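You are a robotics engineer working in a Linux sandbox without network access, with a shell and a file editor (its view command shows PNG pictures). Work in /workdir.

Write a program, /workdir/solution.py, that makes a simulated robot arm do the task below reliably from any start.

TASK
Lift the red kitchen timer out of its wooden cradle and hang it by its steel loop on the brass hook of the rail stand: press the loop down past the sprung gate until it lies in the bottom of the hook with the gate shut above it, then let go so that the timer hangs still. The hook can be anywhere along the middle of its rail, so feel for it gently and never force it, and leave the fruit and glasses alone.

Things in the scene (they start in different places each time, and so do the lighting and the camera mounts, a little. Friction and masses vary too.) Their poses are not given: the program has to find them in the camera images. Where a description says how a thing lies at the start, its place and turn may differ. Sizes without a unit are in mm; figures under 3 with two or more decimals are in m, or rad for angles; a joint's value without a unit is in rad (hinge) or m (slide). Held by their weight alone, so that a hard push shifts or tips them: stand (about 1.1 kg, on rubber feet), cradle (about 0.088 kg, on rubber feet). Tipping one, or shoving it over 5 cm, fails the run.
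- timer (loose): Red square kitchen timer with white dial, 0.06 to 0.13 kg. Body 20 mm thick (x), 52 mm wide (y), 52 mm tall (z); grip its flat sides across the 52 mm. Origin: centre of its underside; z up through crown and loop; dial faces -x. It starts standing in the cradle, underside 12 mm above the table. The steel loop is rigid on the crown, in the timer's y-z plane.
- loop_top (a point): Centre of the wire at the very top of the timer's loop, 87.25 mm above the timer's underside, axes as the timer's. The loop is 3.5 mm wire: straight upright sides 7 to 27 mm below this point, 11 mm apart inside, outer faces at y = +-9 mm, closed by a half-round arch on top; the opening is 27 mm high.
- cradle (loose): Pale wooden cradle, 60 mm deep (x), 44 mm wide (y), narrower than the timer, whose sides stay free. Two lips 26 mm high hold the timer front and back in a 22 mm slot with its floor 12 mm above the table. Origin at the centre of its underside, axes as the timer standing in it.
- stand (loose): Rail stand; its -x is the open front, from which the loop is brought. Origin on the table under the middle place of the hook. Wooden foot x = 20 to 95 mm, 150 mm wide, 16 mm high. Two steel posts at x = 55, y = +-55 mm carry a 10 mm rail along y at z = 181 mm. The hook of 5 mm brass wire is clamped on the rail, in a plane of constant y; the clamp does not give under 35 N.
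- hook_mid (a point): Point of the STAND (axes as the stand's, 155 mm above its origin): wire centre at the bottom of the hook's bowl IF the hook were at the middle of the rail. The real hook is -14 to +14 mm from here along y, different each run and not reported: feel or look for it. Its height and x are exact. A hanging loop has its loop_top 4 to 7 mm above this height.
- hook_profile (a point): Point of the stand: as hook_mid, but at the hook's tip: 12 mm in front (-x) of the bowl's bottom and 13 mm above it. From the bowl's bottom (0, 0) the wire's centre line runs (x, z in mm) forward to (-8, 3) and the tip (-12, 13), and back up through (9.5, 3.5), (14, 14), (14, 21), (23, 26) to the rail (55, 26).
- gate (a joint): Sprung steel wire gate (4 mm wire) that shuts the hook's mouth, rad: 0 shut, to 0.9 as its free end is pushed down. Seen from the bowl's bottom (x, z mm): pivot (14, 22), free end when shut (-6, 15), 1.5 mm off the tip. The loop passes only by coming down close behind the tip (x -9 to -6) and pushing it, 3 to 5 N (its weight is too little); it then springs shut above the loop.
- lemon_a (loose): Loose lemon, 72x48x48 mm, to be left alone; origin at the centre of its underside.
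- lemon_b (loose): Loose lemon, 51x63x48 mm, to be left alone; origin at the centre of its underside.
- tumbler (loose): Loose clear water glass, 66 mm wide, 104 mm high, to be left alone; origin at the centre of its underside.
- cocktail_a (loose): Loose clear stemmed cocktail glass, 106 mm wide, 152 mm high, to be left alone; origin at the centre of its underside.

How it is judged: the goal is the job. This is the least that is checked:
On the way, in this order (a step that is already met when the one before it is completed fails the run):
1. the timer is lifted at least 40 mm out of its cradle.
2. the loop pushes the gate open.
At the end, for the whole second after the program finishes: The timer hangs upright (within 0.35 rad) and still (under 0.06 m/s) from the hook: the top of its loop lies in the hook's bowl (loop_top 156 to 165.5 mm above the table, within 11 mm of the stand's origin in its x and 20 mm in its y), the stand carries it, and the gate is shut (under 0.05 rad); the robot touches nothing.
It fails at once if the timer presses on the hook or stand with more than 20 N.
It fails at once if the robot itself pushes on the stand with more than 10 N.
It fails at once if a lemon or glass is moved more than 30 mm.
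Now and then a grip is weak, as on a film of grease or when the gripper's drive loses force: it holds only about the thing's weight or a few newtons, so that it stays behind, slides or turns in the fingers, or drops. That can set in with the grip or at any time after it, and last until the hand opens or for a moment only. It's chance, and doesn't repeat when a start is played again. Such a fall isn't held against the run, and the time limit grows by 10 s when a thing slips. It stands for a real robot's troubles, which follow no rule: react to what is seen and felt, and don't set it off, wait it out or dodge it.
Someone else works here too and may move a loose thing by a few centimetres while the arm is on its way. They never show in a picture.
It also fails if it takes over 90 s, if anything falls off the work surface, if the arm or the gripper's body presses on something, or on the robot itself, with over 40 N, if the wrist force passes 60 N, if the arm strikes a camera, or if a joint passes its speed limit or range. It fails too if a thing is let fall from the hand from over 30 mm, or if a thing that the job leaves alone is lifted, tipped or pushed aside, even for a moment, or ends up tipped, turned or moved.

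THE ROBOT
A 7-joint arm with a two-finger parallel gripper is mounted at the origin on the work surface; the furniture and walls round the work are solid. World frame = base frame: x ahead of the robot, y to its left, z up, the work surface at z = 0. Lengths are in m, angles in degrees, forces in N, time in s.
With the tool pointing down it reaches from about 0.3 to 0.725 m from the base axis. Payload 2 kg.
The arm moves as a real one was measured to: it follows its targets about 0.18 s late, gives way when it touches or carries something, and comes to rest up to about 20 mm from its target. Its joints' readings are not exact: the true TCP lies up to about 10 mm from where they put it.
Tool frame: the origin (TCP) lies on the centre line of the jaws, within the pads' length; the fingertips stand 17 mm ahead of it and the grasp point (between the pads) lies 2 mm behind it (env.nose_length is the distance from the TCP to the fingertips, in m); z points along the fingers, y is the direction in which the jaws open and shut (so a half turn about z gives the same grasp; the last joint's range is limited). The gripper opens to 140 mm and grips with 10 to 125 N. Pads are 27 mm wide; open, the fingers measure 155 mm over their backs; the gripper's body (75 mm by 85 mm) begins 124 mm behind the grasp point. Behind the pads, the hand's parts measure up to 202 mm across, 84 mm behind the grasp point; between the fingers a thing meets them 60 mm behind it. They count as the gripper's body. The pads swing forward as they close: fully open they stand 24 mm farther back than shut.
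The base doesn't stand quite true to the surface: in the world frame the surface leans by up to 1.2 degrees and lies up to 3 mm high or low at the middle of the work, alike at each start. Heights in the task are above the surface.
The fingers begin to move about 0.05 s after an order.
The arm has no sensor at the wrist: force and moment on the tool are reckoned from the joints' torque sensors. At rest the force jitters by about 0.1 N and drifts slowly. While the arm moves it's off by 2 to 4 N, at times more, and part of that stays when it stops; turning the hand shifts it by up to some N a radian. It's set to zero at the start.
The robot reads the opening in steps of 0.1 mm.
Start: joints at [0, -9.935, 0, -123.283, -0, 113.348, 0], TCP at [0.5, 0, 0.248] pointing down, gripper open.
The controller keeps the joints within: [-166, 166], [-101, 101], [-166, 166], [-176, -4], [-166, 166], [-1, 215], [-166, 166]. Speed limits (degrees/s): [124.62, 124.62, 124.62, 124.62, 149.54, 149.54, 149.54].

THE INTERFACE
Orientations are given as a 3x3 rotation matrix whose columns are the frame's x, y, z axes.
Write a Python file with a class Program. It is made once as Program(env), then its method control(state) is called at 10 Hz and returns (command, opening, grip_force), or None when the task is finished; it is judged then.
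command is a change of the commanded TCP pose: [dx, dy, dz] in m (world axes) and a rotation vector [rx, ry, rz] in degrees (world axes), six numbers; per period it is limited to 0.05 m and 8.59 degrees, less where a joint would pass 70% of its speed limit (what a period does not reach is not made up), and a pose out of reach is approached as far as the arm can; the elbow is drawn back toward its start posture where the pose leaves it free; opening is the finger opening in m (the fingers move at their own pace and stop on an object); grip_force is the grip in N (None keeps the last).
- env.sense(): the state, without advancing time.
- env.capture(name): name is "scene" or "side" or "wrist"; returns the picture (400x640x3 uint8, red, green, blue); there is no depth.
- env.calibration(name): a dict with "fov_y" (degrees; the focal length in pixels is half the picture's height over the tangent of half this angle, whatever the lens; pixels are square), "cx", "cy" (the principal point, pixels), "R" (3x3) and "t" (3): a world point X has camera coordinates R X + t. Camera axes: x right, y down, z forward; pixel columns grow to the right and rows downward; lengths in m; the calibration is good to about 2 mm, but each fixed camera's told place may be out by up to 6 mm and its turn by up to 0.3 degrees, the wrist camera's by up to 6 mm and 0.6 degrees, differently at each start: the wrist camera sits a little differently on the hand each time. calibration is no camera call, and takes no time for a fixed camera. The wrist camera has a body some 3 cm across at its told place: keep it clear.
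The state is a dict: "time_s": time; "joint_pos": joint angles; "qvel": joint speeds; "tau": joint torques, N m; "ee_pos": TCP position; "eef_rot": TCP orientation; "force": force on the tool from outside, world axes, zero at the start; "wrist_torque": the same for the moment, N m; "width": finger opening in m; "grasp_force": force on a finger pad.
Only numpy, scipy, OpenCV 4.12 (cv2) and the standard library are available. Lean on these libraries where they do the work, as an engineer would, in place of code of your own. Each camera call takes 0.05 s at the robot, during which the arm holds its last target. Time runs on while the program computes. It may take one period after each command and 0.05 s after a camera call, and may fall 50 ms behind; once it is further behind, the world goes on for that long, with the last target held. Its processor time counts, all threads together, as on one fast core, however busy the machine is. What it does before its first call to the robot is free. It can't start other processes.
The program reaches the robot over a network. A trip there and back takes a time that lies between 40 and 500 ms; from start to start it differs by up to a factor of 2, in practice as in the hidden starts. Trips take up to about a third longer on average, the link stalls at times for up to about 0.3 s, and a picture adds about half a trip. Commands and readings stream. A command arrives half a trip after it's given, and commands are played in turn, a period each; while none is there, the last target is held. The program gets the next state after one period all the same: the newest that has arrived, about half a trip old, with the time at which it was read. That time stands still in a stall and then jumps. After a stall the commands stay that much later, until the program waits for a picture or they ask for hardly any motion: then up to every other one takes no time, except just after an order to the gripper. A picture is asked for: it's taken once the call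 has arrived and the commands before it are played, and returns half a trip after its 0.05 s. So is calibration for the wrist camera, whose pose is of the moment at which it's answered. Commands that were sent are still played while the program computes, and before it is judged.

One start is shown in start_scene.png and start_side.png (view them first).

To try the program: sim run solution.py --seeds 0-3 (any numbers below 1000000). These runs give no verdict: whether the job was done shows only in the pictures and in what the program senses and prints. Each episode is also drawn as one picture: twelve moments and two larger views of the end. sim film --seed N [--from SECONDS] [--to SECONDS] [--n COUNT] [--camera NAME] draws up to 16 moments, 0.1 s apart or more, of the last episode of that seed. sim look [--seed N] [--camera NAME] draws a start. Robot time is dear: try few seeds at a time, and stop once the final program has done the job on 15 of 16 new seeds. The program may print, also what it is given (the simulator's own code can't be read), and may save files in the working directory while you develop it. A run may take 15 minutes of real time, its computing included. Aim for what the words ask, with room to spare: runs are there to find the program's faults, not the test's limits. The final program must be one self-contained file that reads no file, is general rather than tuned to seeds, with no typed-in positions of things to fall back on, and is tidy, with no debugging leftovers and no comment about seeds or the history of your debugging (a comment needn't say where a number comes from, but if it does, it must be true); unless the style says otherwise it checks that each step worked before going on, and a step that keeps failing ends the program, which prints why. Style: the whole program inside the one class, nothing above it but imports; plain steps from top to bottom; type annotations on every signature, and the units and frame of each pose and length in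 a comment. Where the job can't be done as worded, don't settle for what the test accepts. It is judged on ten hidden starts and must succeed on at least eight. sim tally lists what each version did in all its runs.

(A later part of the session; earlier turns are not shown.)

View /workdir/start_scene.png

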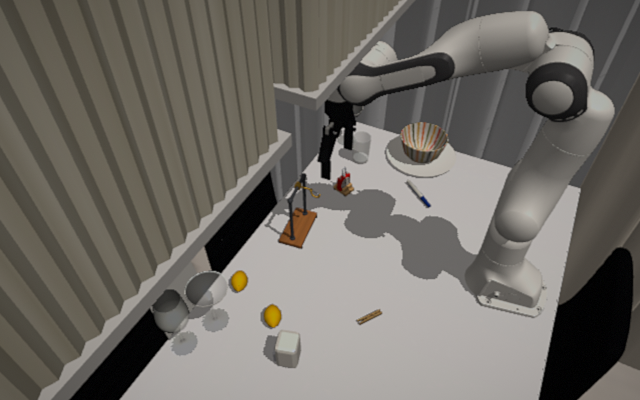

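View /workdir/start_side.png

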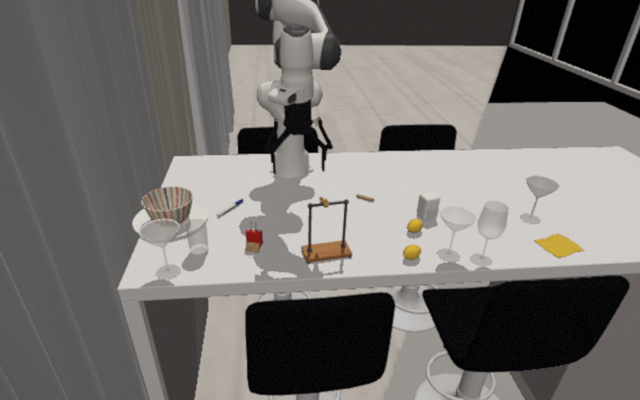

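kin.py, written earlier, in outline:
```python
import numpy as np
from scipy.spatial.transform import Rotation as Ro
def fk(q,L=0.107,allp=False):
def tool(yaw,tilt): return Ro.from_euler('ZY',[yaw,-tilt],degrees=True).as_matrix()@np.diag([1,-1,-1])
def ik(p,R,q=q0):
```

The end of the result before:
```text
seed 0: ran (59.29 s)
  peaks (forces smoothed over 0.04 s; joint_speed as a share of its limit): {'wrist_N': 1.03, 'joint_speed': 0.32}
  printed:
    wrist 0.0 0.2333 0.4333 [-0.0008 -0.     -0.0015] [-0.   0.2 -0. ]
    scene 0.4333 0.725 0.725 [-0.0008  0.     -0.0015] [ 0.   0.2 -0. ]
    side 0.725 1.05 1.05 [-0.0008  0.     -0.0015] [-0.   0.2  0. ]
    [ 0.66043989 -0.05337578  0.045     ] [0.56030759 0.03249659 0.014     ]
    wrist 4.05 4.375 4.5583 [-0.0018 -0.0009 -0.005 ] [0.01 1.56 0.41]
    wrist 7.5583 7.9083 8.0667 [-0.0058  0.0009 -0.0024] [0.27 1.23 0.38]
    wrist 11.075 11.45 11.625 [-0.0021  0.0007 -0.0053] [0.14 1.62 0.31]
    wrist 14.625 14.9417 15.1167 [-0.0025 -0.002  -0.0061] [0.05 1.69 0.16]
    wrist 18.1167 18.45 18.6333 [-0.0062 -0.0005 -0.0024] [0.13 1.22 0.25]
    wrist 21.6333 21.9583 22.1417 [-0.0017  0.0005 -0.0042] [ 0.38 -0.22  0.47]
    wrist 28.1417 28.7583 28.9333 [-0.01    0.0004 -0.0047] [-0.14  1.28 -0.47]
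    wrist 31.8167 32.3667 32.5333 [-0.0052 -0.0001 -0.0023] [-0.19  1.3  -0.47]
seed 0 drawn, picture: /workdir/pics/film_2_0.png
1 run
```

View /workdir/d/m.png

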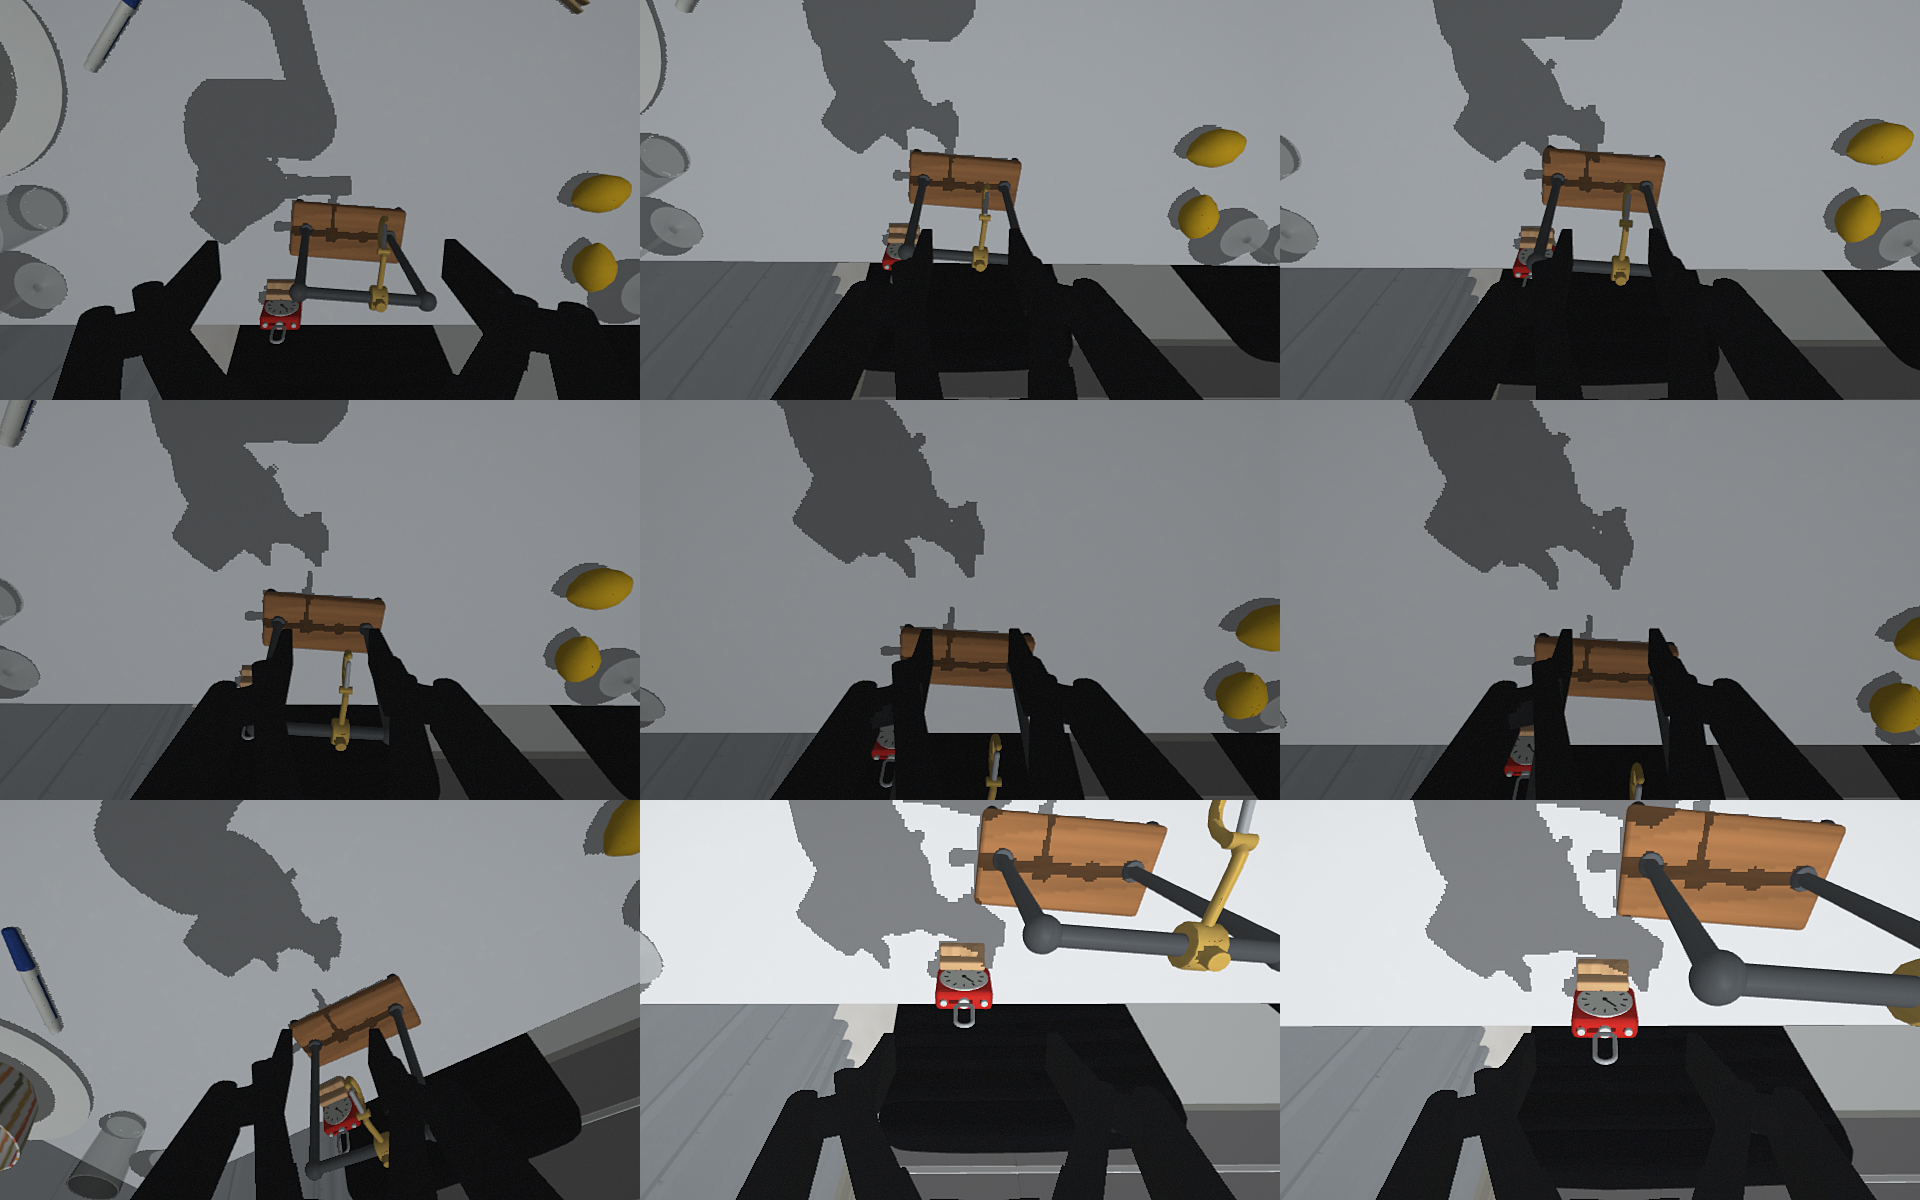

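```bash
cd /workdir; python3 -c "
import pickle,cv2,numpy as np
from scipy.spatial.transform import Rotation as Ro
np.set_printoptions(precision=2,suppress=True,linewidth=200)
l,p=pickle.load(open('d/probe.pk','rb'))
for n,im,c,st in p:
  if n=='wrist':
    R=st['eef_rot'];print(R.T@(-c['R'].T@c['t']-st['ee_pos'])*1e3,np.degrees(Ro.from_matrix(c['R']@R).as_rotvec()),c['fov_y'],c['cx'])
for st,P,R in l[0:62:2]+l[-253::7]:
  print(round(st['time_s'],2),P*1e3,(st['ee_pos']-P)*1e3,st['ee_pos']*1e3,np.degrees(Ro.from_matrix(st['eef_rot']@R.T).as_rotvec()),st['force'])
w=[x[1][...,::-1] for x in p if x[0]=='wrist']
cv2.imwrite('d/m.png',np.vstack([np.hstack([cv2.resize(a,(800,800),interpolation=cv2.INTER_CUBIC)[::-1,::-1] for a in r]) for r in ((w[8][140:280,255:395],w[3][180:360,240:420]),(w[6][220:400,280:460],w[7][0:200,440:640]))]))
"
```

View /workdir/d/m.png

View /workdir/pics/film_2_0.png

```text
[ -83.64    2.37 -208.02] [ 11.33 -11.39  89.47] 60.98619311755934 323.2379790637672
[ -83.64    2.37 -208.03] [ 11.33 -11.39  89.47] 60.98619311755934 323.2379790637672
[ -83.64    2.37 -208.02] [ 11.33 -11.39  89.47] 60.98619311755934 323.2379790637672
[ -83.64    2.37 -208.03] [ 11.33 -11.39  89.47] 60.98619311755934 323.2379790637672
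[ -83.64    2.37 -208.02] [ 11.33 -11.39  89.47] 60.98619311755934 323.2379790637672
[ -83.64    2.37 -208.02] [ 11.33 -11.39  89.47] 60.98619311755934 323.2379790637672
[ -83.64    2.37 -208.02] [ 11.33 -11.39  89.47] 60.98619311755934 323.2379790637672
[ -83.64    2.37 -208.02] [ 11.33 -11.39  89.47] 60.98619311755934 323.2379790637672
[ -83.64    2.37 -208.03] [ 11.33 -11.39  89.47] 60.98619311755934 323.2379790637672
0.0 [500.   0. 248.] [-0.85  0.   -1.53] [499.15   0.   246.47] [-0.   0.2 -0. ] [0. 0. 0.]
1.25 [500.14   1.58 249.31] [-0.99 -1.58 -2.84] [499.15   0.   246.47] [ 0.    0.93 -0.  ] [-0.01 -0.16 -0.05]
1.43 [500.49   5.7  252.74] [-1.34 -5.7  -6.27] [499.15   0.   246.47] [-0.    2.84  0.  ] [ 0.01 -0.2  -0.19]
1.64 [500.99  11.44 257.5 ] [ -1.21 -11.38 -11.04] [499.78   0.06 246.47] [-0.    5.34  0.01] [ 1.08 -0.3  -0.16]
1.85 [501.54  17.87 262.85] [  1.75 -15.16 -14.71] [503.29   2.71 248.14] [-0.06  6.65  0.29] [ 1.07  0.11 -1.38]
2.05 [502.08  24.07 268.  ] [  2.57 -15.22 -14.74] [504.65   8.85 253.26] [-0.14  6.91  0.45] [ 0.74  1.33 -2.34]
2.25 [502.52  29.12 272.19] [  2.19 -13.27 -12.89] [504.71  15.84 259.3 ] [-0.17  6.3   0.49] [-1.83  1.27 -1.65]
2.44 [502.77  32.08 274.66] [  1.51 -10.22 -10.53] [504.28  21.86 264.13] [-0.16  5.02  0.48] [-1.41  0.83 -1.7 ]
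2.65 [502.81  32.5  275.  ] [ 0.55 -5.53 -7.06] [503.36  26.96 267.94] [-0.11  2.97  0.47] [ 0.48  0.19 -1.35]
2.85 [502.81  32.5  275.  ] [-0.9  -3.01 -5.15] [501.91  29.49 269.85] [-0.06  1.83  0.45] [-0.67 -0.37 -1.24]
3.05 [502.81  32.5  275.  ] [-1.73 -2.73 -4.88] [501.07  29.76 270.12] [-0.04  1.58  0.43] [ 0.48  0.17 -1.3 ]
3.25 [502.81  32.5  275.  ] [-1.71 -2.65 -5.04] [501.1   29.84 269.96] [-0.03  1.57  0.41] [ 0.66 -0.08 -1.08]
3.45 [502.81  32.5  275.  ] [-1.71 -2.32 -5.04] [501.1   30.18 269.96] [-0.02  1.56  0.41] [ 0.21 -0.   -1.06]
3.62 [502.81  32.5  275.  ] [-1.73 -2.01 -5.04] [501.08  30.49 269.96] [-0.02  1.56  0.41] [-0.01  0.13 -1.11]
3.85 [502.81  32.5  275.  ] [-1.75 -1.68 -5.04] [501.06  30.82 269.96] [-0.01  1.56  0.41] [-0.23  0.02 -1.12]
4.05 [502.81  32.5  275.  ] [-1.76 -1.41 -5.03] [501.04  31.09 269.97] [0.   1.56 0.41] [-0.35  0.33 -1.2 ]
4.77 [503.78  32.5  273.06] [-2.77 -0.94 -3.09] [501.01  31.56 269.97] [0.01 1.56 0.41] [-0.28  0.29 -1.4 ]
4.96 [506.32  32.5  267.98] [-5.23 -0.92  1.9 ] [501.09  31.58 269.88] [0.02 1.54 0.41] [-0.39  0.44 -1.48]
5.17 [509.85  32.5  260.92] [-8.43 -0.81  7.58] [501.42  31.68 268.5 ] [0.03 1.41 0.4 ] [-1.04 -0.42 -0.51]
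5.37 [513.81  32.5  253.  ] [-11.9   -0.79  12.03] [501.91  31.71 265.03] [0.05 1.19 0.39] [-1.08  0.45 -0.19]
5.57 [517.62  32.5  245.37] [-13.34  -0.61  13.27] [504.28  31.89 258.64] [0.08 1.07 0.39] [-0.91 -0.29 -0.47]
5.77 [520.73  32.5  239.16] [-12.57  -0.28  11.15] [508.16  32.21 250.31] [0.12 1.09 0.39] [-0.84  0.27 -0.32]
5.97 [522.55  32.5  235.51] [-10.51   0.05   6.95] [512.04  32.55 242.46] [0.16 1.14 0.39] [-0.25 -0.4  -0.3 ]
6.17 [522.81  32.5  235.  ] [-7.74  0.33  1.44] [515.07  32.82 236.44] [0.19 1.19 0.39] [-0.2   1.51 -1.25]
6.37 [522.81  32.5  235.  ] [-6.13  0.48 -1.87] [516.68  32.98 233.13] [0.2  1.23 0.38] [ 0.38  1.19 -1.26]
6.57 [522.81  32.5  235.  ] [-5.85  0.53 -2.44] [516.95  33.02 232.56] [0.21 1.24 0.38] [ 0.06  0.97 -0.91]
6.77 [522.81  32.5  235.  ] [-5.82  0.66 -2.42] [516.98  33.16 232.58] [0.21 1.23 0.38] [-0.04  1.2  -0.85]
6.96 [522.81  32.5  235.  ] [-5.83  0.74 -2.41] [516.98  33.23 232.59] [0.22 1.23 0.38] [-0.23  1.41 -0.86]
7.17 [522.81  32.5  235.  ] [-5.83  0.76 -2.41] [516.98  33.26 232.59] [0.23 1.23 0.38] [-0.17  1.45 -0.81]
7.36 [522.81  32.5  235.  ] [-5.83  0.8  -2.41] [516.98  33.3  232.59] [0.24 1.23 0.38] [-0.07  1.34 -0.99]
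7.56 [522.81  32.5  235.  ] [-5.83  0.85 -2.4 ] [516.98  33.34 232.6 ] [0.25 1.23 0.38] [ 0.12  1.33 -0.92]
31.82 [660.44 -53.38 115.  ] [-5.22 -0.28 -2.32] [655.22 -53.65 112.68] [-0.26  1.31 -0.46] [0.41 0.11 1.7 ]
33.23 [662.44 -53.38 115.  ] [-7.12  0.29 -2.35] [655.32 -53.09 112.65] [-0.16  1.3  -0.45] [0.17 0.16 2.21]
33.92 [664.44 -53.38 115.  ] [-9.02  0.63 -2.89] [655.42 -52.74 112.11] [-0.1   1.29 -0.44] [0.03 0.34 2.2 ]
34.63 [666.44 -53.38 115.  ] [-10.73   0.93  -3.29] [655.71 -52.45 111.71] [-0.05  1.29 -0.43] [0.24 0.05 2.32]
35.33 [668.44 -53.38 115.  ] [-10.38   1.01  -3.19] [658.06 -52.36 111.81] [-0.03  1.19 -0.41] [-0.2   0.23  1.19]
36.03 [670.44 -53.38 115.  ] [-10.02   1.07  -3.16] [660.42 -52.31 111.84] [-0.01  1.1  -0.4 ] [-1.4  -0.42  2.08]
36.71 [672.44 -53.38 115.  ] [-9.69  1.12 -3.09] [662.75 -52.26 111.91] [ 0.01  1.01 -0.39] [-1.96  0.35  1.65]
37.42 [670.44 -53.38 115.  ] [-7.62  0.93 -3.21] [662.82 -52.44 111.79] [ 0.03  1.01 -0.41] [-1.49 -0.16  1.96]
38.13 [668.44 -53.38 115.  ] [-5.63  0.8  -3.22] [662.81 -52.57 111.78] [ 0.05  1.01 -0.42] [-1.71 -0.21  1.76]
38.83 [666.44 -53.38 115.  ] [-3.65  0.66 -3.21] [662.79 -52.72 111.79] [ 0.06  1.01 -0.44] [-1.3  -0.16  1.69]
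39.52 [664.44 -53.38 115.  ] [-2.49  0.58 -4.05] [661.95 -52.8  110.95] [ 0.08  1.1  -0.46] [-1.17  0.27  1.57]
40.23 [662.44 -53.38 115.  ] [-1.94  0.55 -5.49] [660.5  -52.83 109.51] [ 0.1   1.26 -0.47] [-0.86  0.5   0.37]
40.92 [660.44 -53.38 115.  ] [-1.04  0.46 -6.8 ] [659.4  -52.92 108.2 ] [ 0.1   1.32 -0.49] [-1.54  1.49  0.8 ]
41.63 [660.44 -51.38 115.  ] [-0.87  0.28 -6.81] [659.57 -51.1  108.19] [ 0.13  1.31 -0.34] [-1.14  2.07  0.24]
42.33 [660.44 -49.38 115.  ] [-0.81 -0.15 -6.91] [659.63 -49.53 108.09] [ 0.16  1.3  -0.22] [-0.93  1.13 -0.63]
43.03 [660.44 -47.38 115.  ] [-0.76 -0.59 -7.01] [659.68 -47.97 107.99] [ 0.18  1.3  -0.09] [-0.53  1.37  0.08]
43.72 [660.44 -45.38 115.  ] [-0.71 -1.04 -7.11] [659.73 -46.42 107.89] [0.21 1.29 0.03] [-1.32  1.25 -0.05]
44.42 [660.44 -43.38 115.  ] [-0.66 -1.5  -7.2 ] [659.78 -44.88 107.8 ] [0.23 1.28 0.16] [-1.54  1.3  -0.59]
45.12 [660.44 -41.38 115.  ] [-0.61 -1.95 -7.28] [659.83 -43.32 107.72] [0.25 1.28 0.28] [-0.81  0.38 -1.34]
45.83 [660.44 -43.38 115.  ] [-0.59  0.08 -7.27] [659.85 -43.29 107.73] [0.25 1.28 0.29] [-0.9   0.23 -1.41]
46.52 [660.44 -45.38 115.  ] [-0.57  2.08 -7.26] [659.87 -43.29 107.74] [0.25 1.27 0.29] [-0.9   0.35 -1.48]
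47.23 [660.44 -47.38 115.  ] [-0.63  3.27 -7.26] [659.81 -44.11 107.74] [0.25 1.27 0.21] [-1.08  0.89 -1.16]
47.93 [660.44 -49.38 115.  ] [-0.78  3.02 -7.26] [659.66 -46.36 107.74] [0.26 1.27 0.02] [-0.55  1.05 -0.43]
48.62 [660.44 -51.38 115.  ] [-0.93  2.99 -7.26] [659.51 -48.38 107.74] [ 0.26  1.27 -0.16] [-0.41  0.8  -0.28]
49.33 [660.44 -53.38 115.  ] [-1.08  2.89 -7.25] [659.36 -50.48 107.75] [ 0.26  1.27 -0.34] [-0.55  1.23  0.4 ]
50.01 [660.44 -53.38 117.  ] [-0.76  2.8  -8.29] [659.68 -50.58 108.71] [ 0.25  1.19 -0.34] [-0.27  0.52  0.54]
50.73 [660.44 -53.38 119.  ] [ 0.    2.72 -8.03] [660.44 -50.66 110.97] [ 0.23  0.99 -0.34] [-0.16  0.27  0.  ]
51.43 [660.44 -53.38 121.  ] [ 0.68  2.66 -7.97] [661.12 -50.72 113.03] [ 0.22  0.82 -0.34] [-0.22  1.06 -0.58]
52.13 [660.44 -53.38 123.  ] [ 1.37  2.59 -7.89] [661.81 -50.79 115.11] [ 0.2   0.64 -0.34] [-0.99  0.19 -1.58]
52.83 [660.44 -53.38 125.  ] [ 2.04  2.52 -7.81] [662.48 -50.85 117.19] [ 0.18  0.46 -0.34] [ 0.18 -0.19 -2.53]
53.53 [660.44 -53.38 127.  ] [ 2.72  2.45 -7.72] [663.16 -50.93 119.28] [ 0.17  0.28 -0.34] [-0.23  0.38 -1.36]
54.23 [660.44 -53.38 125.  ] [ 2.76  2.45 -5.59] [663.2  -50.93 119.41] [ 0.16  0.27 -0.34] [-0.33  0.17 -1.51]
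54.93 [660.44 -53.38 123.  ] [ 1.45  2.56 -4.93] [661.89 -50.81 118.07] [ 0.18  0.41 -0.34] [-0.85  1.13 -1.03]
55.63 [660.44 -53.38 121.  ] [ 0.19  2.67 -4.23] [660.63 -50.71 116.77] [ 0.19  0.56 -0.34] [-0.6   0.91 -0.73]
56.33 [660.44 -53.38 119.  ] [-1.08  2.78 -3.51] [659.36 -50.6  115.49] [ 0.2   0.7  -0.34] [-0.89  0.1  -1.62]
57.03 [660.44 -53.38 117.  ] [-2.34  2.89 -2.79] [658.1  -50.49 114.21] [ 0.21  0.84 -0.34] [-1.66 -0.18 -0.53]
57.73 [660.44 -53.38 115.  ] [-3.58  3.   -2.04] [656.86 -50.38 112.96] [ 0.22  0.98 -0.34] [-1.38 -0.52 -0.45]
```

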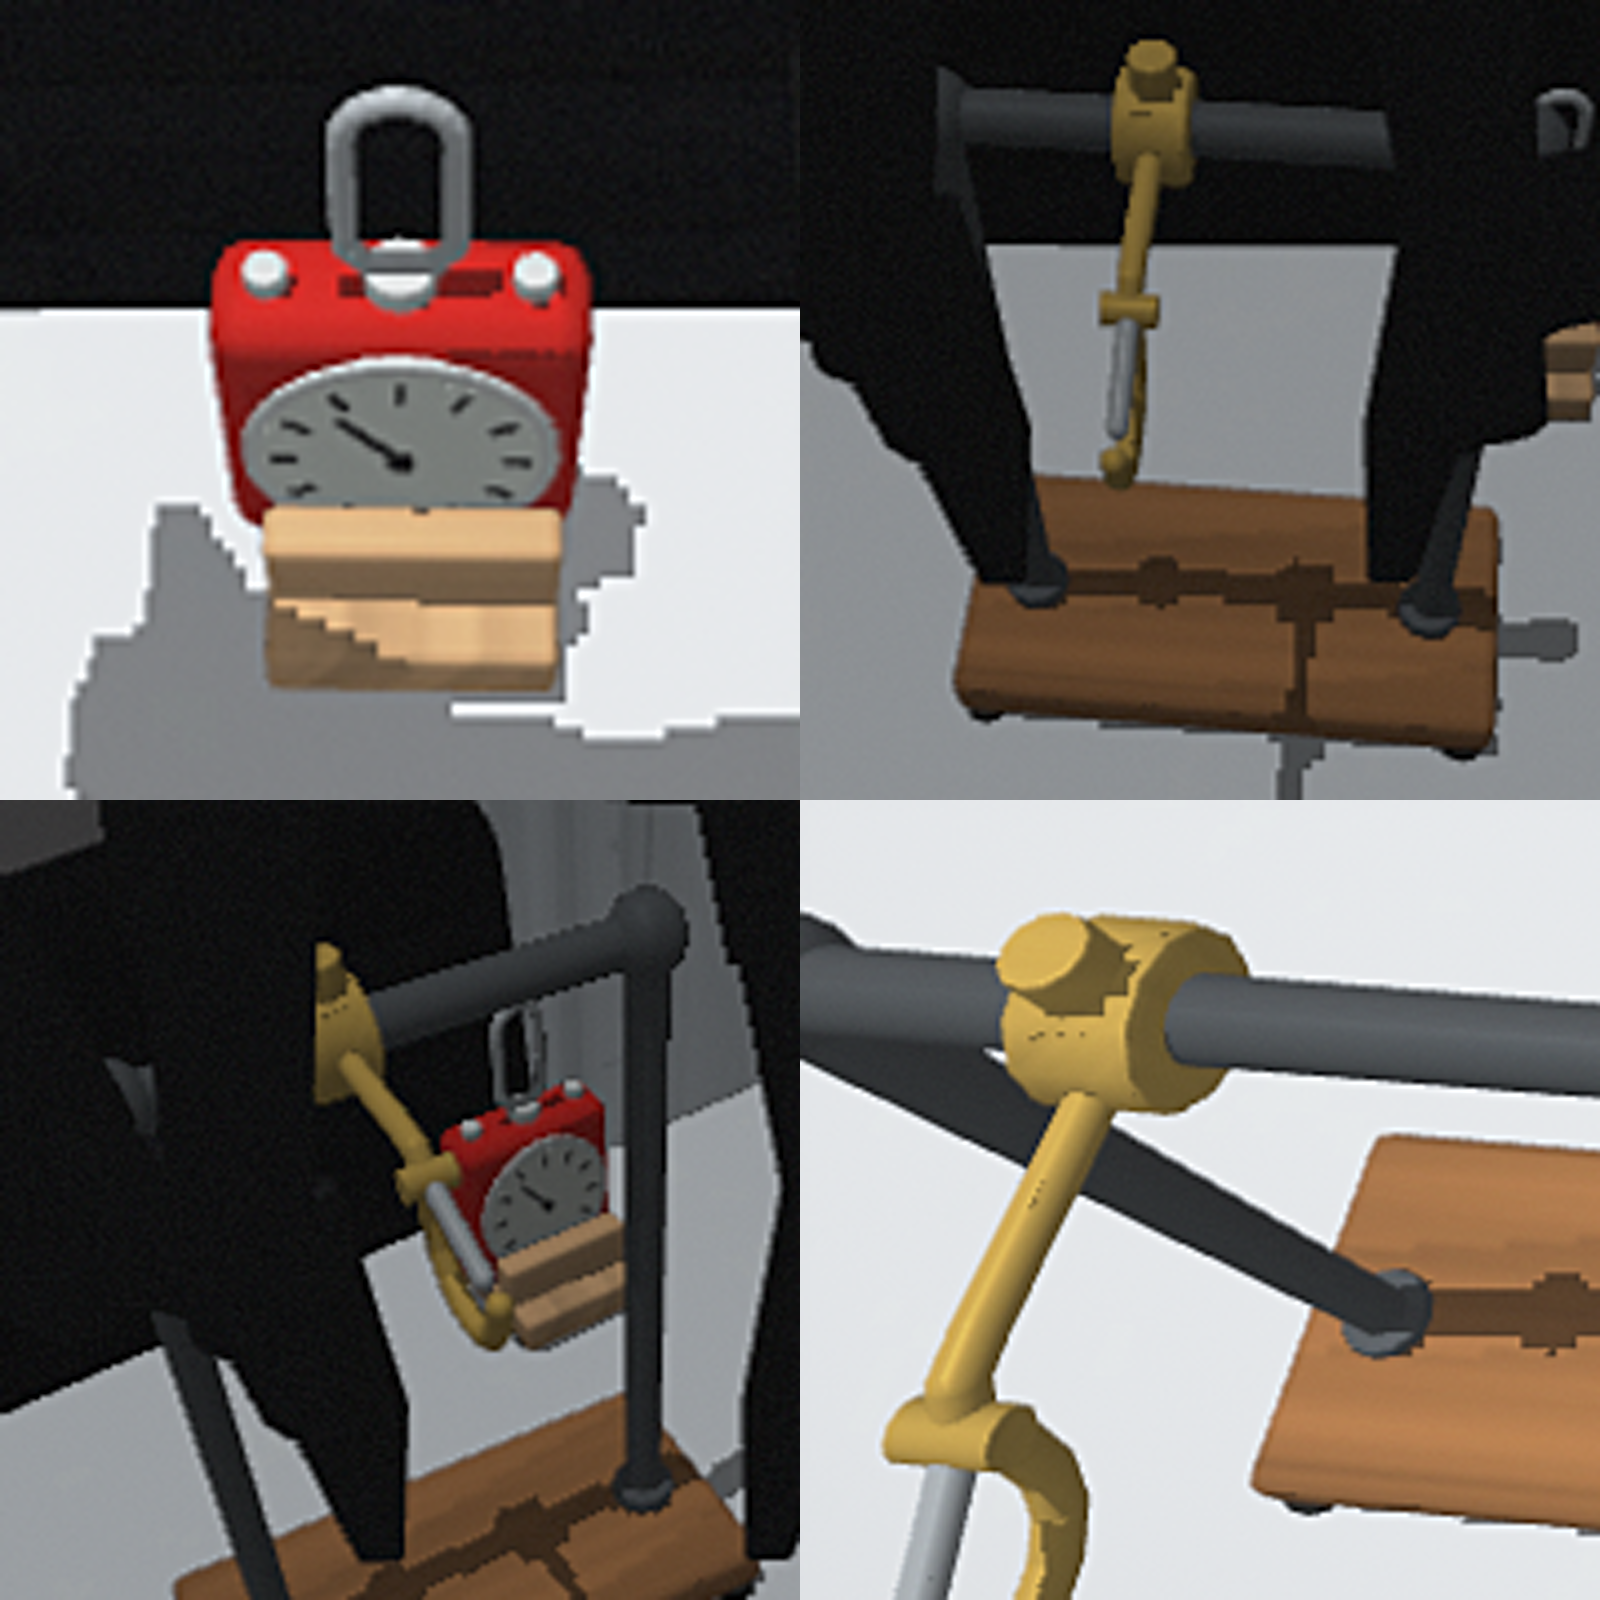

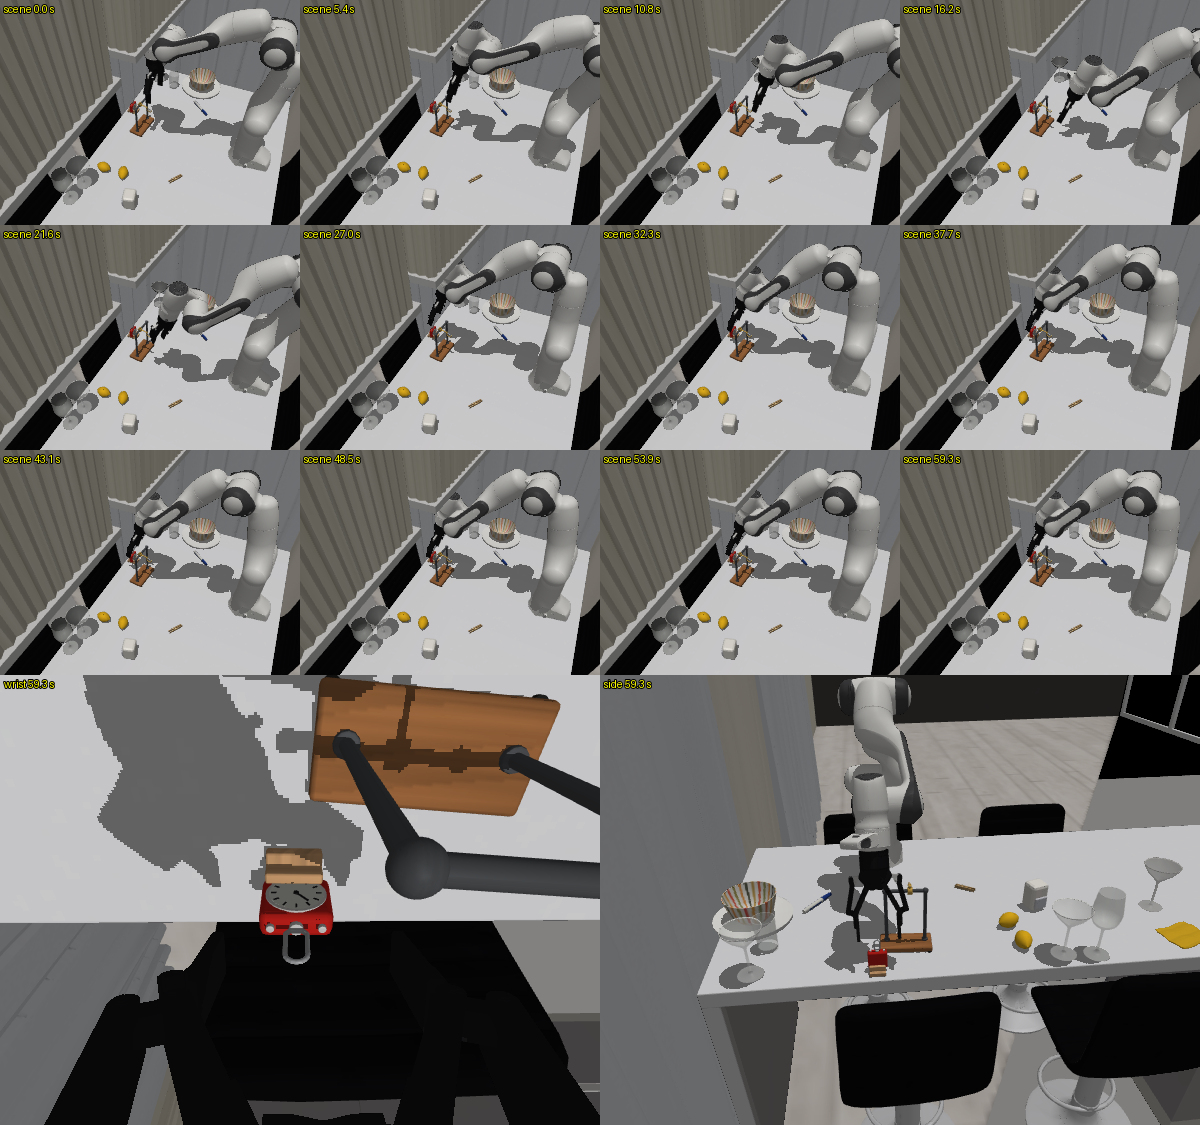

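```bash
cd /workdir; cat > dyn.py <<'E'
import pickle,numpy as np
from kin import *
np.set_printoptions(precision=2,suppress=True,linewidth=200)
l,p=pickle.load(open('d/probe.pk','rb'))
print(fk(l[100][0]['joint_pos'],L)[:3,3]*1e3,l[100][0]['ee_pos']*1e3)
def ik2(p,R,q):
    q=q.copy()
    for i in range(5):
        T,Ts=fk(q,L,True)
        J=np.array([np.r_[np.cross(t[:3,2],T[:3,3]-t[:3,3]),t[:3,2]] for t in Ts]).T
        q+=np.degrees(np.linalg.pinv(J)@np.r_[p-T[:3,3],Ro.from_matrix(R@T[:3,:3].T).as_rotvec()])
    return q
for st,P,R in l[0:240:5]+l[-253::7]:
    q=st['joint_pos'];print(round(st['time_s'],1),q,ik2(P,R,q)-q, st['qvel'].round(0))
E
python3 dyn.py
```

```text
[461.45  32.35 185.81] [461.4   32.35 185.99]
0.0 [  -0.     -9.83    0.   -123.38   -0.    113.35    0.  ] [-0.   -0.11 -0.    0.09  0.    0.   -0.  ] [-0. -0. -0. -0.  0.  0.  0.]
1.6 [   0.     -9.83    0.   -123.38   -0.    113.35    0.  ] [ 0.41 -3.88  0.55 -3.8   0.08  4.01  0.92] [ 0. -0. -0.  0.  0. -0. -0.]
2.0 [   0.38  -13.24    0.67 -127.08    0.    118.03    0.57] [ 0.68 -7.15  1.17 -7.05  0.11  6.8   2.21] [  2. -14.   2. -14.   0.  14.   4.]
2.5 [   1.23  -19.76    1.71 -133.78    0.    124.89    2.4 ] [ 0.29 -4.03  0.8  -3.94 -0.01  4.02  1.55] [  1. -11.   2. -12.  -0.  12.   3.]
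3.0 [   1.65  -22.58    2.   -136.74    0.    127.56    3.16] [ 0.01 -1.2   0.38 -0.98 -0.09  1.35  0.86] [ 0. -0.  0. -0.  0.  1.  0.]
3.5 [   1.72  -22.59    2.   -136.77   -0.    127.61    3.24] [-0.01 -1.2   0.34 -0.94 -0.11  1.3   0.79] [ 0. -0.  0.  0. -0.  0.  0.]
4.0 [   1.8   -22.59    2.   -136.77   -0.    127.61    3.33] [-0.04 -1.2   0.29 -0.94 -0.13  1.3   0.72] [ 0.  0.  0. -0.  0.  0.  0.]
5.0 [   1.86  -22.59    2.   -136.87    0.    127.77    3.4 ] [-0.1   0.18  0.27 -1.19 -0.21  2.86  0.69] [ 0. -0.  0. -1. -0.  2.  0.]
5.6 [   1.87  -21.92    2.   -138.09    0.    130.09    3.44] [-0.18  2.22  0.29 -0.44 -0.35  3.72  0.71] [-0.  5.  0. -1.  0.  7. -0.]
6.1 [   1.87  -19.15    2.   -138.48   -0.    133.17    3.48] [-0.19  0.97  0.27 -0.22 -0.44  2.33  0.72] [ 0.  5. -0. -0. -0.  4.  0.]
6.6 [   1.88  -18.12    2.   -138.49   -0.    134.13    3.5 ] [-0.18 -0.06  0.25 -0.21 -0.45  1.36  0.71] [ 0.  0. -0.  0.  0.  0.  0.]
7.1 [   1.94  -18.12    1.95 -138.49   -0.    134.14    3.52] [-0.19 -0.06  0.25 -0.21 -0.47  1.35  0.7 ] [ 0.  0. -0. -0. -0.  0.  0.]
7.6 [   2.02  -18.12    1.88 -138.49   -0.    134.14    3.53] [-0.2  -0.06  0.26 -0.21 -0.5   1.35  0.71] [ 0. -0. -0. -0. -0. -0. -0.]
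8.6 [   2.09  -18.12    1.82 -138.58    0.    134.17    3.55] [-0.14 -2.08  0.3  -2.8  -0.45  1.98  0.77] [ 0. -0. -0. -2. -0.  1.  0.]
9.1 [   2.24  -19.26    1.82 -141.17   -0.    135.13    3.71] [-0.06 -4.77  0.32 -5.08 -0.33  2.07  0.76] [ 0. -7. -0. -9. -0.  2.  1.]
9.6 [   2.47  -23.15    1.82 -145.96   -0.    136.04    3.92] [-0.11 -2.98  0.31 -2.86 -0.29  1.63  0.66] [ 0. -7. -0. -8. -0.  2.  0.]
10.1 [   2.56  -24.81    1.82 -147.85   -0.    136.39    4.  ] [-0.17 -1.33  0.28 -0.97 -0.31  1.27  0.59] [-0. -0.  0. -1. -0.  0. -0.]
10.6 [   2.57  -24.82    1.82 -147.87   -0.    136.41    4.02] [-0.18 -1.31  0.27 -0.96 -0.32  1.25  0.58] [ 0. -0. -0. -0. -0.  0. -0.]
11.1 [   2.58  -24.82    1.82 -147.87   -0.02  136.41    4.05] [-0.18 -1.31  0.26 -0.96 -0.31  1.25  0.56] [ 0. -0. -0.  0.  0.  0.  0.]
12.1 [   2.6   -24.87    1.82 -148.23   -0.06  136.92    4.1 ] [-0.16 -2.56  0.4  -4.71 -0.36  4.86  0.75] [ 0. -1. -0. -4. -0.  5.  0.]
12.6 [   2.73  -26.1     1.82 -153.53   -0.34  142.62    4.48] [-0.16 -3.1   0.63 -6.74 -0.4   7.1   1.01] [  0.  -4.  -0. -15.  -1.  16.   1.]
13.1 [   2.85  -27.68    1.82 -160.65   -0.82  150.38    5.07] [-0.17 -2.04  0.69 -3.39 -0.32  3.88  0.95] [  0.  -2.   0. -11.  -1.  13.   1.]
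13.6 [   2.88  -28.31    1.82 -163.14   -1.02  153.03    5.3 ] [-0.12 -1.42  0.6  -0.9  -0.21  1.23  0.78] [ 0. -1. -0.  0. -0.  0. -0.]
14.1 [   2.88  -28.37    1.82 -163.14   -1.04  153.03    5.33] [-0.11 -1.35  0.59 -0.9  -0.2   1.22  0.76] [-0. -0.  0.  0. -0.  0.  0.]
14.6 [   2.89  -28.37    1.82 -163.14   -1.07  153.03    5.36] [-0.11 -1.35  0.57 -0.9  -0.19  1.22  0.75] [-0. -0. -0. -0. -0.  0.  0.]
15.6 [   2.9   -28.37    1.82 -163.19   -1.1   153.16    5.39] [-0.23  0.31  0.62 -0.95 -0.29  2.86  0.81] [ 0.  0.  0. -1. -0.  2.  0.]
16.1 [   2.9   -27.78    1.82 -164.04   -1.28  155.14    5.55] [-0.46  2.91  0.72 -0.16 -0.46  4.13  0.9 ] [-0.  5. -0. -1. -1.  6.  0.]
16.6 [   2.9   -24.63    1.82 -164.14   -1.55  158.34    5.81] [-0.53  1.54  0.68 -0.03 -0.53  2.68  0.87] [-0.  5. -0. -0. -0.  5.  0.]
17.1 [   2.9   -23.38    1.82 -164.14   -1.65  159.49    5.91] [-0.48  0.28  0.62 -0.03 -0.48  1.53  0.82] [ 0.  0. -0.  0. -0.  0.  0.]
17.6 [   2.9   -23.38    1.82 -164.14   -1.65  159.5     5.91] [-0.48  0.28  0.62 -0.03 -0.48  1.52  0.81] [ 0. -0.  0. -0. -0.  0.  0.]
18.1 [   2.9   -23.38    1.82 -164.14   -1.66  159.5     5.92] [-0.48  0.28  0.61 -0.03 -0.48  1.52  0.81] [-0.  0. -0. -0. -0. -0. -0.]
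19.1 [   2.89  -23.38    2.06 -164.14   -2.01  159.5     7.62] [-4.19 -2.22  7.45  1.8  -2.11 -3.34 12.92] [-1. -0.  5.  0. -3.  0. 18.]
19.6 [  -1.15  -25.08   11.01 -161.5    -4.13  155.     25.95] [-4.8  -3.11  8.64  5.02 -1.52 -9.66 16.98] [-10.  -8.  22.  10.  -4. -22.  46.]
20.1 [  -4.32  -27.4    18.94 -155.88   -5.93  144.57   46.2 ] [-2.5  -0.69  3.8   3.7  -1.13 -5.66  8.29] [ -3.  -1.  10.  12.  -3. -18.  33.]
20.6 [  -4.64  -27.43   20.44 -153.11   -7.63  140.35   54.41] [-0.55 -0.34  0.65  0.96 -0.71 -1.54  1.02] [ 0. -0.  0. -0. -3. -1.  4.]
21.1 [  -3.9   -27.43   19.67 -153.11   -9.05  140.13   55.64] [-0.18 -0.14  0.29  0.98 -0.16 -1.41  0.43] [ 4.  0. -4. -0. -3. -1.  2.]
21.6 [  -2.08  -27.43   17.84 -153.11  -10.36  139.85   56.6 ] [-0.22  0.16  0.33  1.02 -0.18 -1.27  0.45] [ 3. -0. -3.  0. -2. -0.  2.]
22.6 [  -0.72  -27.33   16.45 -153.11  -11.28  139.72   57.21] [  3.12  -4.56  -5.17  -1.53   1.52  -1.13 -11.99] [ 3. -0. -3. -0. -2.  0.  0.]
23.1 [   3.46  -29.21   10.07 -153.61  -11.57  139.51   47.65] [  5.71 -10.64 -10.54  -3.52   2.46  -3.46 -24.28] [ 12. -13. -21.  -5.   0.  -2. -39.]
23.6 [   9.23  -37.82   -0.82 -156.28  -11.49  136.81   25.54] [  3.71  -5.8   -6.27  -0.85   1.51  -3.55 -12.99] [  8. -15. -18.  -3.   2.  -7. -40.]
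24.1 [  11.04  -41.9    -5.23 -156.85  -10.46  134.58   14.19] [ 1.04  9.32 -4.94  6.95  1.1   2.85 -5.86] [ -0.  -4.  -2.  -1.   3.  -1. -11.]
24.6 [  10.78  -36.08   -7.97 -152.74   -9.49  136.45    9.52] [ 2.28 22.32 -8.09 18.98  5.3   3.99 -9.99] [ -2.  28.  -8.  20.   4.  10. -13.]
25.1 [   9.88  -17.42  -12.38 -137.47   -4.74  139.86    0.93] [ 1.37 13.59 -4.18 13.94  5.93 -0.1  -7.16] [ -2.  38.  -6.  34.  14.   1. -18.]
25.6 [   8.17   -4.86  -13.21 -125.36   -0.04  139.91   -4.69] [ 0.16  3.73 -0.49  1.49  2.65  2.75 -2.51] [-2. 10.  0.  9.  3.  0. -3.]
26.1 [   6.66   -2.27  -11.89 -124.64    1.09  141.27   -5.61] [ 0.1   6.46 -0.16  0.8   3.82  6.52 -3.19] [-4.  9.  4. -0.  3.  9. -2.]
26.6 [   4.84    3.    -10.02 -124.64    2.8   146.3    -6.76] [-0.27  4.2   0.28  1.16  3.04  4.1  -2.69] [-4. 10.  4. -0.  3. 10. -2.]
27.1 [   3.11    6.47   -8.2  -124.53    3.63  149.49   -7.32] [-0.36  0.69  0.3   1.04  1.77  0.93 -1.83] [-3.  2.  3.  1.  0.  1.  0.]
27.6 [   1.82    6.59   -6.9  -124.34    3.63  149.53   -7.32] [-0.31  0.56  0.25  0.85  1.47  0.9  -1.62] [-2. -0.  2.  0. -0. -0. -0.]
31.8 [  -3.19   11.76   -1.73 -125.25    3.63  155.62   -7.47] [-0.53  0.01  0.52 -0.3   1.29  1.55 -1.59] [-1. -0.  1.  0. -0.  0. -0.]
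33.2 [  -3.7    11.77   -1.19 -125.25    3.63  155.64   -7.47] [-0.46  0.29  0.43  0.12  1.05  1.41 -1.4 ] [-1.  0.  0.  0.  0.  0.  0.]
33.9 [  -3.98   11.83   -0.89 -125.25    3.63  155.7    -7.47] [-0.42  0.51  0.38  0.54  0.91  1.22 -1.27] [-0.  0.  0.  0. -0.  0.  0.]
34.6 [  -4.2    11.91   -0.66 -125.2     3.63  155.74   -7.47] [-0.38  0.72  0.34  0.91  0.78  1.06 -1.16] [-0.  0.  0.  0.  0.  0.  0.]
35.3 [  -4.36   12.21   -0.48 -124.82    3.63  155.74   -7.47] [-0.35  0.72  0.3   0.95  0.68  0.93 -1.07] [-0.  0.  0.  0. -0. -0.  0.]
36.0 [  -4.49   12.51   -0.34 -124.42    3.63  155.74   -7.47] [-0.33  0.71  0.27  0.98  0.59  0.8  -0.98] [-0.  0.  0.  0. -0.  0.  0.]
36.7 [  -4.57   12.8    -0.23 -124.04    3.63  155.74   -7.47] [-0.31  0.7   0.25  1.02  0.52  0.66 -0.91] [-0.  0.  0.  0. -0.  0. -0.]
37.4 [  -4.69   12.83   -0.13 -124.02    3.63  155.74   -7.47] [-0.3   0.39  0.25  0.57  0.5   0.8  -0.92] [ 0. -0.  0. -0. -0. -0.  0.]
38.1 [  -4.78   12.83   -0.06 -124.02    3.63  155.74   -7.47] [-0.3   0.1   0.25  0.15  0.5   0.93 -0.94] [-0.  0.  0. -0.  0. -0. -0.]
38.8 [  -4.86   12.83   -0.   -124.02    3.63  155.74   -7.47] [-0.3  -0.19  0.25 -0.28  0.5   1.07 -0.97] [-0.  0. -0.  0.  0. -0.  0.]
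39.5 [  -4.91   12.83    0.04 -124.11    3.63  155.74   -7.47] [-0.3  -0.48  0.26 -0.61  0.52  1.2  -1.  ] [-0. -0.  0. -0.  0. -0.  0.]
40.2 [  -4.96   12.83    0.07 -124.27    3.63  155.74   -7.47] [-0.31 -0.77  0.27 -0.87  0.53  1.33 -1.03] [ 0.  0. -0.  0.  0. -0.  0.]
40.9 [  -4.99   12.83    0.09 -124.47    3.63  155.87   -7.47] [-0.32 -1.06  0.28 -1.09  0.56  1.33 -1.07] [-0. -0.  0. -0. -0.  0. -0.]
41.6 [  -4.99   12.83    0.24 -124.48    3.63  155.89   -7.47] [-0.2  -1.09  0.2  -1.12  0.37  1.33 -0.73] [ 0.  0.  0. -0.  0.  0. -0.]
42.3 [  -4.99   12.83    0.37 -124.5     3.63  155.92   -7.47] [-0.08 -1.11  0.12 -1.14  0.18  1.33 -0.39] [ 0.  0. -0. -0. -0.  0. -0.]
43.0 [  -4.99   12.83    0.5  -124.52    3.63  155.94   -7.47] [ 0.05 -1.14  0.05 -1.16 -0.    1.33 -0.05] [ 0. -0.  0. -0. -0. -0.  0.]
43.7 [  -4.99   12.83    0.63 -124.54    3.63  155.97   -7.47] [ 0.18 -1.16 -0.03 -1.18 -0.19  1.33  0.29] [-0. -0. -0.  0. -0.  0. -0.]
44.4 [  -4.99   12.83    0.76 -124.56    3.63  155.99   -7.47] [ 0.31 -1.18 -0.1  -1.19 -0.37  1.33  0.63] [ 0. -0. -0. -0. -0. -0. -0.]
45.1 [  -4.96   12.83    0.86 -124.58    3.63  156.01   -7.47] [ 0.44 -1.2  -0.17 -1.21 -0.55  1.33  0.96] [ 0. -0.  0.  0. -0.  0. -0.]
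45.8 [  -4.96   12.83    0.86 -124.58    3.63  156.01   -7.47] [ 0.25 -1.18 -0.17 -1.18 -0.39  1.3   0.63] [ 0.  0. -0.  0.  0.  0.  0.]
46.5 [  -4.96   12.83    0.86 -124.58    3.63  156.02   -7.47] [ 0.07 -1.16 -0.17 -1.14 -0.23  1.28  0.31] [-0. -0.  0. -0.  0. -0. -0.]
47.2 [  -5.03   12.83    0.86 -124.58    3.63  156.02   -7.47] [-0.08 -1.14 -0.14 -1.1  -0.08  1.26  0.  ] [-0. -0.  0.  0.  0. -0.  0.]
47.9 [  -5.23   12.83    0.86 -124.58    3.63  156.02   -7.47] [-0.15 -1.11 -0.06 -1.06  0.04  1.24 -0.29] [-0. -0. -0. -0. -0. -0. -0.]
48.6 [  -5.4    12.83    0.86 -124.58    3.63  156.02   -7.47] [-0.24 -1.09  0.02 -1.02  0.16  1.21 -0.59] [-0. -0.  0. -0. -0.  0.  0.]
49.3 [  -5.59   12.83    0.86 -124.58    3.63  156.02   -7.47] [-0.32 -1.06  0.1  -0.98  0.28  1.19 -0.88] [-0. -0.  0.  0.  0.  0.  0.]
50.0 [  -5.59   12.74    0.86 -124.58    3.63  156.02   -7.47] [-0.31 -1.18  0.09 -0.92  0.26  0.92 -0.85] [ 0. -0.  0. -0.  0. -0.  0.]
50.7 [  -5.59   12.55    0.86 -124.58    3.63  156.02   -7.47] [-0.3  -1.19  0.07 -0.86  0.24  0.66 -0.83] [ 0. -0. -0. -0.  0. -0. -0.]
51.4 [  -5.59   12.37    0.86 -124.58    3.63  156.02   -7.47] [-0.3  -1.21  0.06 -0.8   0.21  0.4  -0.8 ] [-0. -0. -0.  0.  0.  0. -0.]
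52.1 [  -5.59   12.19    0.86 -124.58    3.63  156.02   -7.47] [-0.29 -1.23  0.05 -0.73  0.19  0.13 -0.77] [ 0. -0. -0. -0.  0.  0.  0.]
52.8 [  -5.59   12.01    0.86 -124.58    3.63  156.02   -7.47] [-0.28 -1.25  0.03 -0.66  0.17 -0.14 -0.75] [-0. -0.  0. -0.  0.  0.  0.]
53.5 [  -5.59   11.83    0.86 -124.58    3.63  156.02   -7.47] [-0.27 -1.27  0.02 -0.6   0.14 -0.4  -0.72] [ 0. -0.  0.  0. -0.  0. -0.]
54.2 [  -5.59   11.82    0.86 -124.58    3.63  156.02   -7.47] [-0.28 -1.06  0.03 -0.66  0.17 -0.14 -0.75] [ 0. -0. -0.  0.  0. -0.  0.]
54.9 [  -5.59   11.82    0.86 -124.73    3.63  156.02   -7.47] [-0.28 -0.86  0.04 -0.58  0.19  0.13 -0.78] [-0. -0.  0. -0. -0.  0.  0.]
55.6 [  -5.59   11.82    0.86 -124.87    3.63  156.02   -7.47] [-0.29 -0.66  0.05 -0.51  0.22  0.4  -0.8 ] [ 0.  0.  0. -0.  0.  0. -0.]
56.3 [  -5.59   11.82    0.86 -125.01    3.63  156.02   -7.47] [-0.29 -0.46  0.06 -0.43  0.24  0.66 -0.83] [ 0. -0.  0. -0.  0. -0.  0.]
57.0 [  -5.59   11.82    0.86 -125.15    3.63  156.02   -7.47] [-0.3  -0.26  0.08 -0.35  0.26  0.93 -0.85] [ 0.  0.  0. -0. -0. -0.  0.]
57.7 [  -5.59   11.82    0.86 -125.29    3.63  156.02   -7.47] [-0.31 -0.05  0.09 -0.27  0.29  1.19 -0.88] [-0. -0. -0. -0.  0.  0.  0.]
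```

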